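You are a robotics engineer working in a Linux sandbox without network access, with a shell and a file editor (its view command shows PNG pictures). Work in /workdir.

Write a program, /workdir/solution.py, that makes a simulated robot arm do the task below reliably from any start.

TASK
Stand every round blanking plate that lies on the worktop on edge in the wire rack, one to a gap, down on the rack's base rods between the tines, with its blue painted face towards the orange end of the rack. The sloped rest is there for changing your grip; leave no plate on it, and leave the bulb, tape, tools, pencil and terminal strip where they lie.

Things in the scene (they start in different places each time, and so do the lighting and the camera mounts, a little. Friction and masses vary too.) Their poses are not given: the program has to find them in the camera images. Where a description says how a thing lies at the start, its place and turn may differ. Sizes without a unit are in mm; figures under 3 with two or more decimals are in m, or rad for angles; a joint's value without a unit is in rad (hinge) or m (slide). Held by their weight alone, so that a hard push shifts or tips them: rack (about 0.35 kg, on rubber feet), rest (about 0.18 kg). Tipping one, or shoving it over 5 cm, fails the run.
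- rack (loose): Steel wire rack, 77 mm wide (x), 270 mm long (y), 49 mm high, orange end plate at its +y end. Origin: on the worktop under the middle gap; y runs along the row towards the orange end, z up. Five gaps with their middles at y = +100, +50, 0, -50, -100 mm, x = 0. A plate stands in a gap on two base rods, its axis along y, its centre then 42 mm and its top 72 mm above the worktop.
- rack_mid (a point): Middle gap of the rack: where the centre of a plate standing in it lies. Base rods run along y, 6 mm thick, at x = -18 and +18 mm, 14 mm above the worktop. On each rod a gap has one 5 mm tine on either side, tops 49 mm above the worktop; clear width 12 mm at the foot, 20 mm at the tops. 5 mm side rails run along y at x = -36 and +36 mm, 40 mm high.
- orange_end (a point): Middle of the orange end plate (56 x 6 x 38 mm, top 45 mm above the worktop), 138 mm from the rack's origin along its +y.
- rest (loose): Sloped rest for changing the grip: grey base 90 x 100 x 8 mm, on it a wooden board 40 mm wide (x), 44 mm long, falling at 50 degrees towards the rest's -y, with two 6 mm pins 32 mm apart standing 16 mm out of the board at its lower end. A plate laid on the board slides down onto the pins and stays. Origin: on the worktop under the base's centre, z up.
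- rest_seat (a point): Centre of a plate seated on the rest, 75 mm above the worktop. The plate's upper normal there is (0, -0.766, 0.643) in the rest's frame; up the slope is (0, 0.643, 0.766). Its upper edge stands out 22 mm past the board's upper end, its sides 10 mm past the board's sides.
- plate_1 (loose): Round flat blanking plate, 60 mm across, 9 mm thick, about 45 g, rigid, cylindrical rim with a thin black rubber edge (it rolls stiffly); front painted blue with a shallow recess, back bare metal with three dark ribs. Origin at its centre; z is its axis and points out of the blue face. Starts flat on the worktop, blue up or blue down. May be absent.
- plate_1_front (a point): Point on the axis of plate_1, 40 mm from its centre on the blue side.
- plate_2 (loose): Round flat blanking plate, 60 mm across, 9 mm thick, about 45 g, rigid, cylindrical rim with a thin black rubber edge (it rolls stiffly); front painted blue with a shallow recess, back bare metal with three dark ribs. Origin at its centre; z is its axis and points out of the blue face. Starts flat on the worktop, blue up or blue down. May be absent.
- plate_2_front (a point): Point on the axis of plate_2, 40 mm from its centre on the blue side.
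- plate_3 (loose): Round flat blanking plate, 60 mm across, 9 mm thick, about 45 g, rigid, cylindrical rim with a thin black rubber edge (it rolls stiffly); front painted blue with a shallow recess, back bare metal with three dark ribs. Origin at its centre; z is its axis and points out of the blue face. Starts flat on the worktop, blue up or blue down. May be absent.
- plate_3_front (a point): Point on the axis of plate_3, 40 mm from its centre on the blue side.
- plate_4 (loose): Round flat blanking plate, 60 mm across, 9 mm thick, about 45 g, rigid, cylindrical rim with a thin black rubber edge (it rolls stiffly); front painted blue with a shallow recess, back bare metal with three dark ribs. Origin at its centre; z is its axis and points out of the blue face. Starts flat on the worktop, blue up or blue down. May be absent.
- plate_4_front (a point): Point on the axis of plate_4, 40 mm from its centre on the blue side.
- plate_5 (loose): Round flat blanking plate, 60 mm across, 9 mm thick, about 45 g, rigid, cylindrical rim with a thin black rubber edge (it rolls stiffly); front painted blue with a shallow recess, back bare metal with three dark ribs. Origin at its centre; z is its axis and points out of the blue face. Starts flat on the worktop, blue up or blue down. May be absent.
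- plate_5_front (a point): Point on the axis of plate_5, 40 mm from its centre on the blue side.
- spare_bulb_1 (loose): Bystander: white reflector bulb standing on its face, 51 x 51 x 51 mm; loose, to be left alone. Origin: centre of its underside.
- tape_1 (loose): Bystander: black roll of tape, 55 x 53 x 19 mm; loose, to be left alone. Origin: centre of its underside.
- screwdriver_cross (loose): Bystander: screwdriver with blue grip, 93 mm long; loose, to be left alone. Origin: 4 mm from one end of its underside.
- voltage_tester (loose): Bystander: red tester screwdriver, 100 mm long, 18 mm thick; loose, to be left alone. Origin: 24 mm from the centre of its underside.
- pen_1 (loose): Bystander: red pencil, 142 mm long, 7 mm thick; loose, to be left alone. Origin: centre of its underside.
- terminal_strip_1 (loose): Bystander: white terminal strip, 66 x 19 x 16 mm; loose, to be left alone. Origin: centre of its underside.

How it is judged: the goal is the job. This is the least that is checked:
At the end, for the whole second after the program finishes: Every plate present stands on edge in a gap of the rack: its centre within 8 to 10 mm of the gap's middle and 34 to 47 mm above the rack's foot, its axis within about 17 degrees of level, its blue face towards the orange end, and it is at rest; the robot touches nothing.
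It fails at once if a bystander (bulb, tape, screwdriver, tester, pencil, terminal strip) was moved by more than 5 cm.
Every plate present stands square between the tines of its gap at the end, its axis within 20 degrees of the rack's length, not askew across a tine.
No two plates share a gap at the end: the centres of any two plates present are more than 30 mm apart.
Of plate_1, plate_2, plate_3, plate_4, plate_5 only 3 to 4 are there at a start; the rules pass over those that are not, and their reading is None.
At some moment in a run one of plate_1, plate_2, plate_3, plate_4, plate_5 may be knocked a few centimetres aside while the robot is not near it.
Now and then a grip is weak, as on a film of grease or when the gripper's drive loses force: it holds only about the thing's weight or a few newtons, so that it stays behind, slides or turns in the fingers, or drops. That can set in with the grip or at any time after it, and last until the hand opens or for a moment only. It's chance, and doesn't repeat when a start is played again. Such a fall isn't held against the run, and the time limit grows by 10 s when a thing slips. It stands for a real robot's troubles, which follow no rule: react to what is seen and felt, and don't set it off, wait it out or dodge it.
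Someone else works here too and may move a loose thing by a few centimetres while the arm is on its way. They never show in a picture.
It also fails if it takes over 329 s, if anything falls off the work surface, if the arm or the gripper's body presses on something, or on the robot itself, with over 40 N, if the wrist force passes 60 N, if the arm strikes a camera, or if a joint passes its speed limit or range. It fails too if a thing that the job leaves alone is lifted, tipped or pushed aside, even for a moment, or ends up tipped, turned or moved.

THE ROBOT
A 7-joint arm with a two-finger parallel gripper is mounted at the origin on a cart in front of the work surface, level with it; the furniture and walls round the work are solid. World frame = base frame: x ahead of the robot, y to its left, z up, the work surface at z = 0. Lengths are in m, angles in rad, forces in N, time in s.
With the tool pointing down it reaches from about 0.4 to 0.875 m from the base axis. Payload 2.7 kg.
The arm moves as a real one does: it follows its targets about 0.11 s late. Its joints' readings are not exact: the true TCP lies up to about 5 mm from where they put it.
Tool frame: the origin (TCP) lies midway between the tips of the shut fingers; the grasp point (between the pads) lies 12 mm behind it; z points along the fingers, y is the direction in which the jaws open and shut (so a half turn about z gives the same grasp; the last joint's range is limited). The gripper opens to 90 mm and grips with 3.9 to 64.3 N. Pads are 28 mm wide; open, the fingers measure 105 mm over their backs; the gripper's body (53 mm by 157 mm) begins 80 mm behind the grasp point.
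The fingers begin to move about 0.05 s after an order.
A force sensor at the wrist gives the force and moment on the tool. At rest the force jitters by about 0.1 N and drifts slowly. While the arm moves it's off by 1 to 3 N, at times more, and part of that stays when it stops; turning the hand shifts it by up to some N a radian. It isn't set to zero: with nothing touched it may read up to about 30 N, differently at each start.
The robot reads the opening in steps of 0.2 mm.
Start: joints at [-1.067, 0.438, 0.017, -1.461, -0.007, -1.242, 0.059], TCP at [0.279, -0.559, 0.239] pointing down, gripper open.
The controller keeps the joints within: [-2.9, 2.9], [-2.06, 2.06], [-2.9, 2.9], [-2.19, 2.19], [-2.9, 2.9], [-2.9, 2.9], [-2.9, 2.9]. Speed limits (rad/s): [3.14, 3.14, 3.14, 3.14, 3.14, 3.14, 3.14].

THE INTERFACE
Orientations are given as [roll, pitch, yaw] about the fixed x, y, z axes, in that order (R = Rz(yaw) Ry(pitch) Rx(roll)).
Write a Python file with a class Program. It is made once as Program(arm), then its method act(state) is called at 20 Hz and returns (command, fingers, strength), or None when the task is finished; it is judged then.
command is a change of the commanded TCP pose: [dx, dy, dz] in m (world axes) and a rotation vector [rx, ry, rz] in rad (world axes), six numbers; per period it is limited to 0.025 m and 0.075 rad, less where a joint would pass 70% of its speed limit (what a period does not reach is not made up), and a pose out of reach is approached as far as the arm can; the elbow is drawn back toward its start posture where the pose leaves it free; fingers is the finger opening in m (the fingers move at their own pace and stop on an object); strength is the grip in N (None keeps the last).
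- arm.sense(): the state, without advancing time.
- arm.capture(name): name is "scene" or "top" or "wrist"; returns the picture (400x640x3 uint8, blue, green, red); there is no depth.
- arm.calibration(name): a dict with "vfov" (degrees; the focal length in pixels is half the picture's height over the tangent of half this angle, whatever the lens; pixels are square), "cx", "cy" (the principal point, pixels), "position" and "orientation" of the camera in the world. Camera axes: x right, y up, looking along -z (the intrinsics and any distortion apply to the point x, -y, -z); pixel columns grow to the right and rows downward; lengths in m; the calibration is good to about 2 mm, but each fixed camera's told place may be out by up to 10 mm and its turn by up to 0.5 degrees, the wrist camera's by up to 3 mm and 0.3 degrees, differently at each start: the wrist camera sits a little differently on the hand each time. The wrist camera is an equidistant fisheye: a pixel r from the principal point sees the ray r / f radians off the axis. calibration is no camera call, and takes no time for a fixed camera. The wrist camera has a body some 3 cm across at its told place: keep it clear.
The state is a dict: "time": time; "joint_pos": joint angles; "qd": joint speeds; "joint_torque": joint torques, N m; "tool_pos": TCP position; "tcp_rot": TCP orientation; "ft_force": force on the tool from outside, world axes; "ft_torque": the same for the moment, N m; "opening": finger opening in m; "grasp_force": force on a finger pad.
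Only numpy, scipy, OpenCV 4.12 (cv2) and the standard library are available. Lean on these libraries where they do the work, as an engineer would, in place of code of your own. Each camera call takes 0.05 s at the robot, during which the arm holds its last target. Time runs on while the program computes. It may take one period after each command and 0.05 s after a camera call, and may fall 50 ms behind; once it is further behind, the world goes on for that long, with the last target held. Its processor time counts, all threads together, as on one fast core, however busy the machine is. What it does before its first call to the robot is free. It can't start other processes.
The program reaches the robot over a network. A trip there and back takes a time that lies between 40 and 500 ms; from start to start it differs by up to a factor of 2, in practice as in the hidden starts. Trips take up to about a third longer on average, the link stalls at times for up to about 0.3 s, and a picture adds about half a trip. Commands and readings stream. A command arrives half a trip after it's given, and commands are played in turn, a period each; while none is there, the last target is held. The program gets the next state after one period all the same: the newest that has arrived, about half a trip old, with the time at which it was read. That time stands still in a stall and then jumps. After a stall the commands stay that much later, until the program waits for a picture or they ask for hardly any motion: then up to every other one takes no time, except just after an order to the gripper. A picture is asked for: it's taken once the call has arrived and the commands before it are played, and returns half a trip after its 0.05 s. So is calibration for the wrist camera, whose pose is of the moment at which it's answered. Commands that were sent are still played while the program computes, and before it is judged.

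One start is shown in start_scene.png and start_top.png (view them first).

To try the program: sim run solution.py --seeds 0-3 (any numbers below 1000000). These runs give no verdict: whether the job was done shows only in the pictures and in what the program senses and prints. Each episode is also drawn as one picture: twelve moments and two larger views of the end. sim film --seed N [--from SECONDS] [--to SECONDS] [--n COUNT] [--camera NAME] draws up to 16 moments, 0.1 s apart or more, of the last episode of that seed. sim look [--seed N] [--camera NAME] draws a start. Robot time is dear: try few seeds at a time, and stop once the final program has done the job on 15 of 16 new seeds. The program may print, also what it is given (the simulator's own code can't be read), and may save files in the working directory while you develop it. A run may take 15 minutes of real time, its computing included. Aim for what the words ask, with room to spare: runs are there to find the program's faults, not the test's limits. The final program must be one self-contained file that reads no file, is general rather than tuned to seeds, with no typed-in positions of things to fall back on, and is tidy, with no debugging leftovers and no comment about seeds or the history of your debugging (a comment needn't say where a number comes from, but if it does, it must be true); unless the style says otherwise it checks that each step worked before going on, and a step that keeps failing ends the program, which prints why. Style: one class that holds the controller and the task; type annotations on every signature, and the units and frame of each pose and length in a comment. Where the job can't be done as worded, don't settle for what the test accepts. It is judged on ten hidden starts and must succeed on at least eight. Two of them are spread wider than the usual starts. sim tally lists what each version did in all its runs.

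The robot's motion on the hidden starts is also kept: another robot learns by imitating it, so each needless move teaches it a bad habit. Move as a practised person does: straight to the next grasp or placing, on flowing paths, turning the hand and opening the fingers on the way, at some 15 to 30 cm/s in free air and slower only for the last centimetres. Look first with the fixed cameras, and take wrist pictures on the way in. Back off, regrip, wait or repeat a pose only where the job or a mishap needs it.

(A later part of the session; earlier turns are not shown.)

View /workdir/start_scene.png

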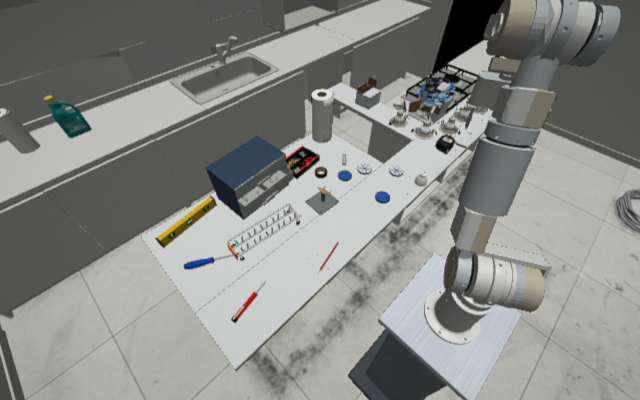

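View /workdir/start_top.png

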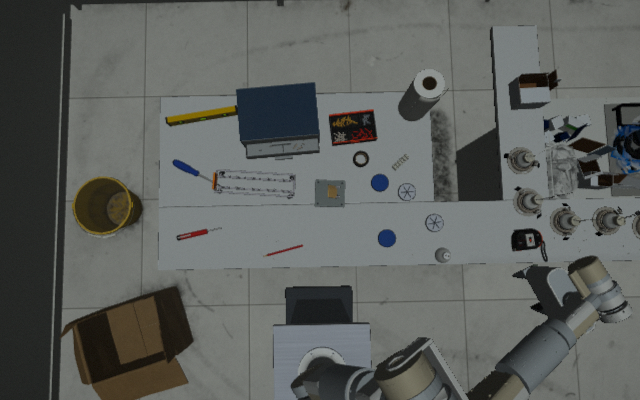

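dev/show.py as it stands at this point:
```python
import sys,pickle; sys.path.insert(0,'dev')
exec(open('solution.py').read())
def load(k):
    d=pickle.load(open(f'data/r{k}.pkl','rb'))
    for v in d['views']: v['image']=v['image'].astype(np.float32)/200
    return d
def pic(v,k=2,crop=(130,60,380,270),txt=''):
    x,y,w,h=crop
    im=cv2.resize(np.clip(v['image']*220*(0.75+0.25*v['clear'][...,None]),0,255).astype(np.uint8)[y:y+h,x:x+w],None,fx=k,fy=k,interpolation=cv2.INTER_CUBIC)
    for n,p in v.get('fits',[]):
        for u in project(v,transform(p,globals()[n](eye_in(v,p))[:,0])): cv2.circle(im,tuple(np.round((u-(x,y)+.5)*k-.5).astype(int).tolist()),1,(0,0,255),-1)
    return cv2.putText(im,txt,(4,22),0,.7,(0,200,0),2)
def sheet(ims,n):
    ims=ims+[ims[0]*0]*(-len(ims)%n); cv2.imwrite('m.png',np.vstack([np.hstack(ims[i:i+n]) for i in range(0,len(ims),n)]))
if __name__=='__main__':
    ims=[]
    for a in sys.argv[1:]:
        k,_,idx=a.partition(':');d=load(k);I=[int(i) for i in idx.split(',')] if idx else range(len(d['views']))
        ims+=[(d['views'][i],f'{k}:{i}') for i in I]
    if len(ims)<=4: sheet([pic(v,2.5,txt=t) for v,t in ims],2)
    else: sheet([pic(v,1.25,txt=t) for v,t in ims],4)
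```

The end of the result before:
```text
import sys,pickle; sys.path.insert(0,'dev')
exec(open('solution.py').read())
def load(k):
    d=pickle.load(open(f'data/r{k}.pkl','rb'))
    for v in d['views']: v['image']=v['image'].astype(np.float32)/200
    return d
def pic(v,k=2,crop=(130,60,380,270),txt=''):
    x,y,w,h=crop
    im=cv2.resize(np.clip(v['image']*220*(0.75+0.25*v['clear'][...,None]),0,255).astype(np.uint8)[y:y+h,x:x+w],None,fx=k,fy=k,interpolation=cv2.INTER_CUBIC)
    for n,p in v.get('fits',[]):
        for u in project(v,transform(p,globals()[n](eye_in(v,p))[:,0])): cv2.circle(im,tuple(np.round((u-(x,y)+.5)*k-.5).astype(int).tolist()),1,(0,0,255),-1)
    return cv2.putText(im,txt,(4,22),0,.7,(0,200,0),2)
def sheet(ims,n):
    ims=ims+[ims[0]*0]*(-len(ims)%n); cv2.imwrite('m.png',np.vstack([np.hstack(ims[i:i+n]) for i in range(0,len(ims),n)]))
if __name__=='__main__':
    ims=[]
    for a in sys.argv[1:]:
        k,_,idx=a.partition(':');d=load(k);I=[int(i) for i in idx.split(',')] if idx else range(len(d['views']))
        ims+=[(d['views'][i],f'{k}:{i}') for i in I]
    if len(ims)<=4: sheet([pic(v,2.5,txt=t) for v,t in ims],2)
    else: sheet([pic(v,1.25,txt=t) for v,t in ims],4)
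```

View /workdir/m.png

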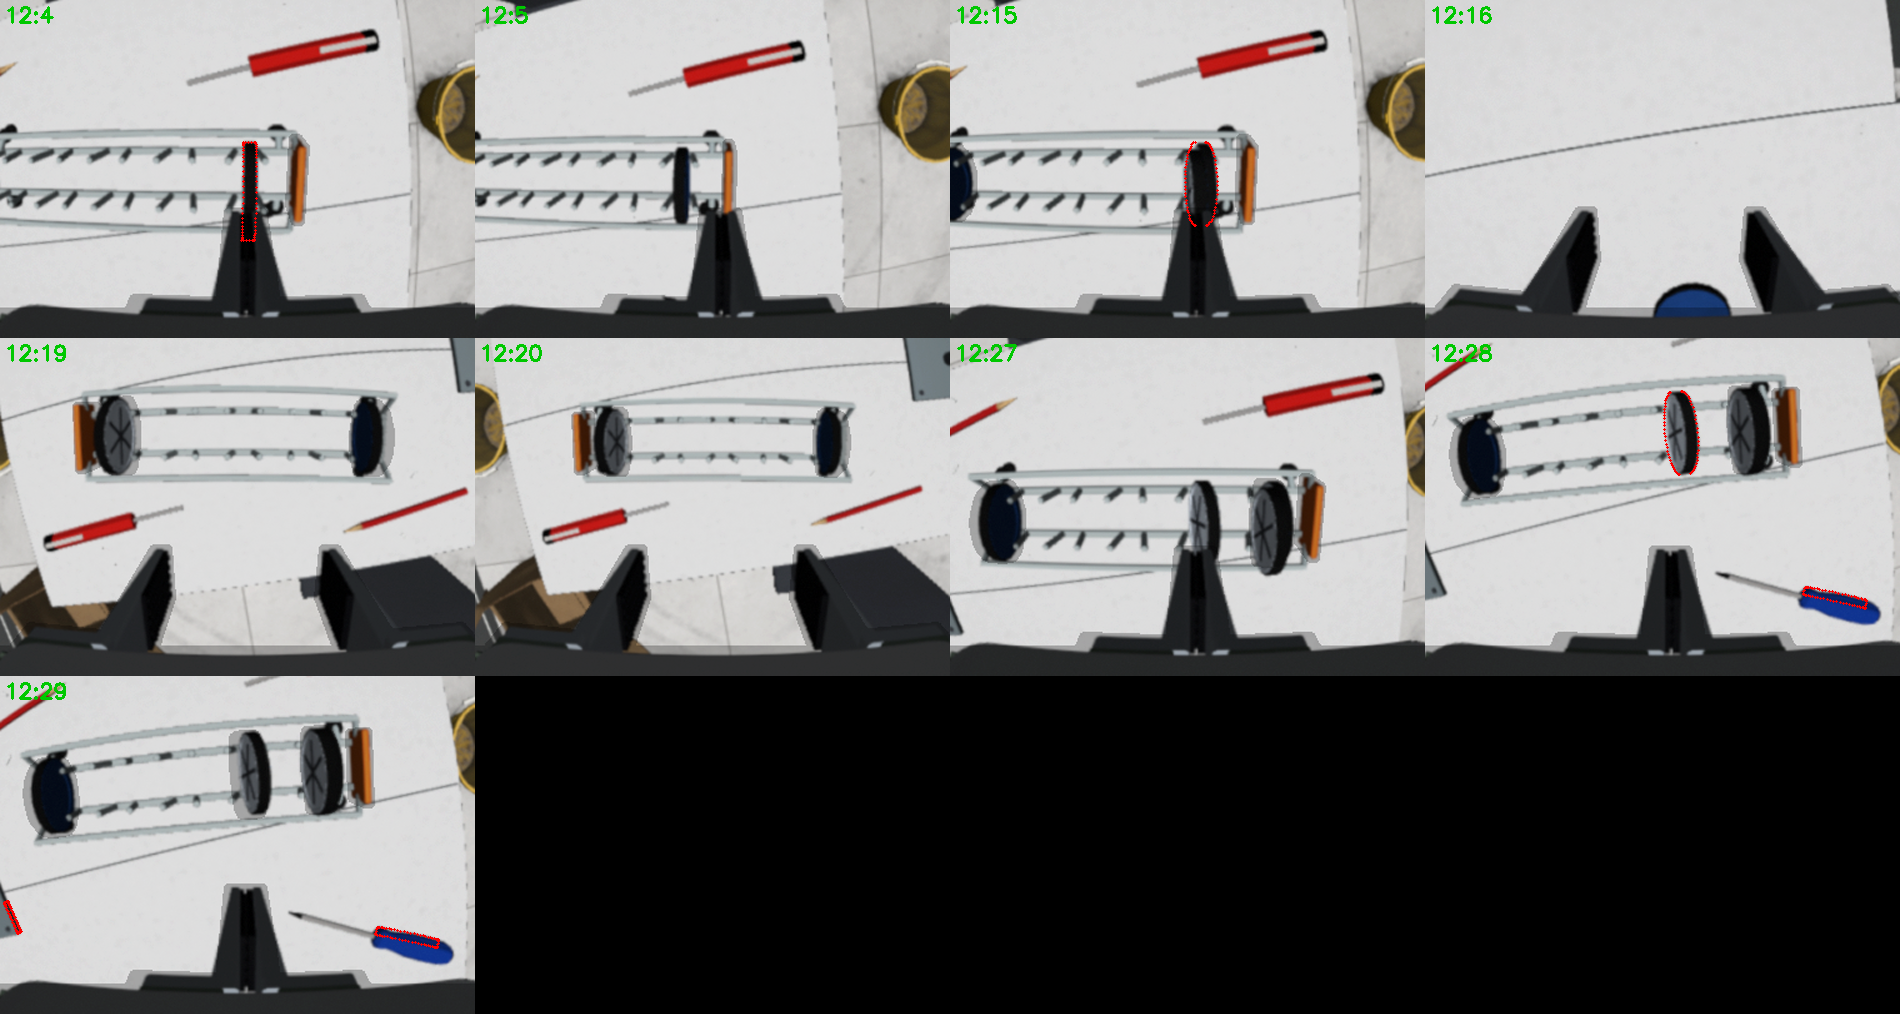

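```bash
cd /workdir && cat > dev/t4.py <<'E'
exec(open('dev/show.py').read().split("if __name__")[0])
np.set_printoptions(precision=2,suppress=True)
d=load(12)
for i in (4,5):
    v=d['views'][i]; rack=v['rack']
    for lean in (-.15,.15):
        g=rack@standing_pose(.1,lean)
        p,f=fit_outline(v,plate_outline,g,(0.02,0.02,0.02,0.3,0.3,0))
        e=eye_in(v,p); print(i,lean,len(colours_at(v,plate_points(g))),f,(np.linalg.inv(rack)@p)[:3,3]*1e3,p[:3,2],e[2]/np.linalg.norm(e),rim_blackness(v,p),face_side(v,p))
E
python3 dev/t4.py
```

```text
4 -0.15 33 1.0 [ -6.27 100.87  78.03] [ 0.17  0.99 -0.01] -0.026904716841087983 1.0 0
4 0.15 32 0.40816326530612246 [  5.18 103.5   23.16] [-0.16  0.85  0.5 ] 0.5472807616946078 0.18181818181818182 -1
5 -0.15 48 0.4852941176470588 [ 0.09 99.16 43.42] [ 0.22  0.96 -0.19] -0.11487455215310981 1.0 -1
5 0.15 48 0.359375 [ 1.65 99.36 40.24] [0.14 0.92 0.36] 0.4283956954617553 0.14285714285714285 -1
```

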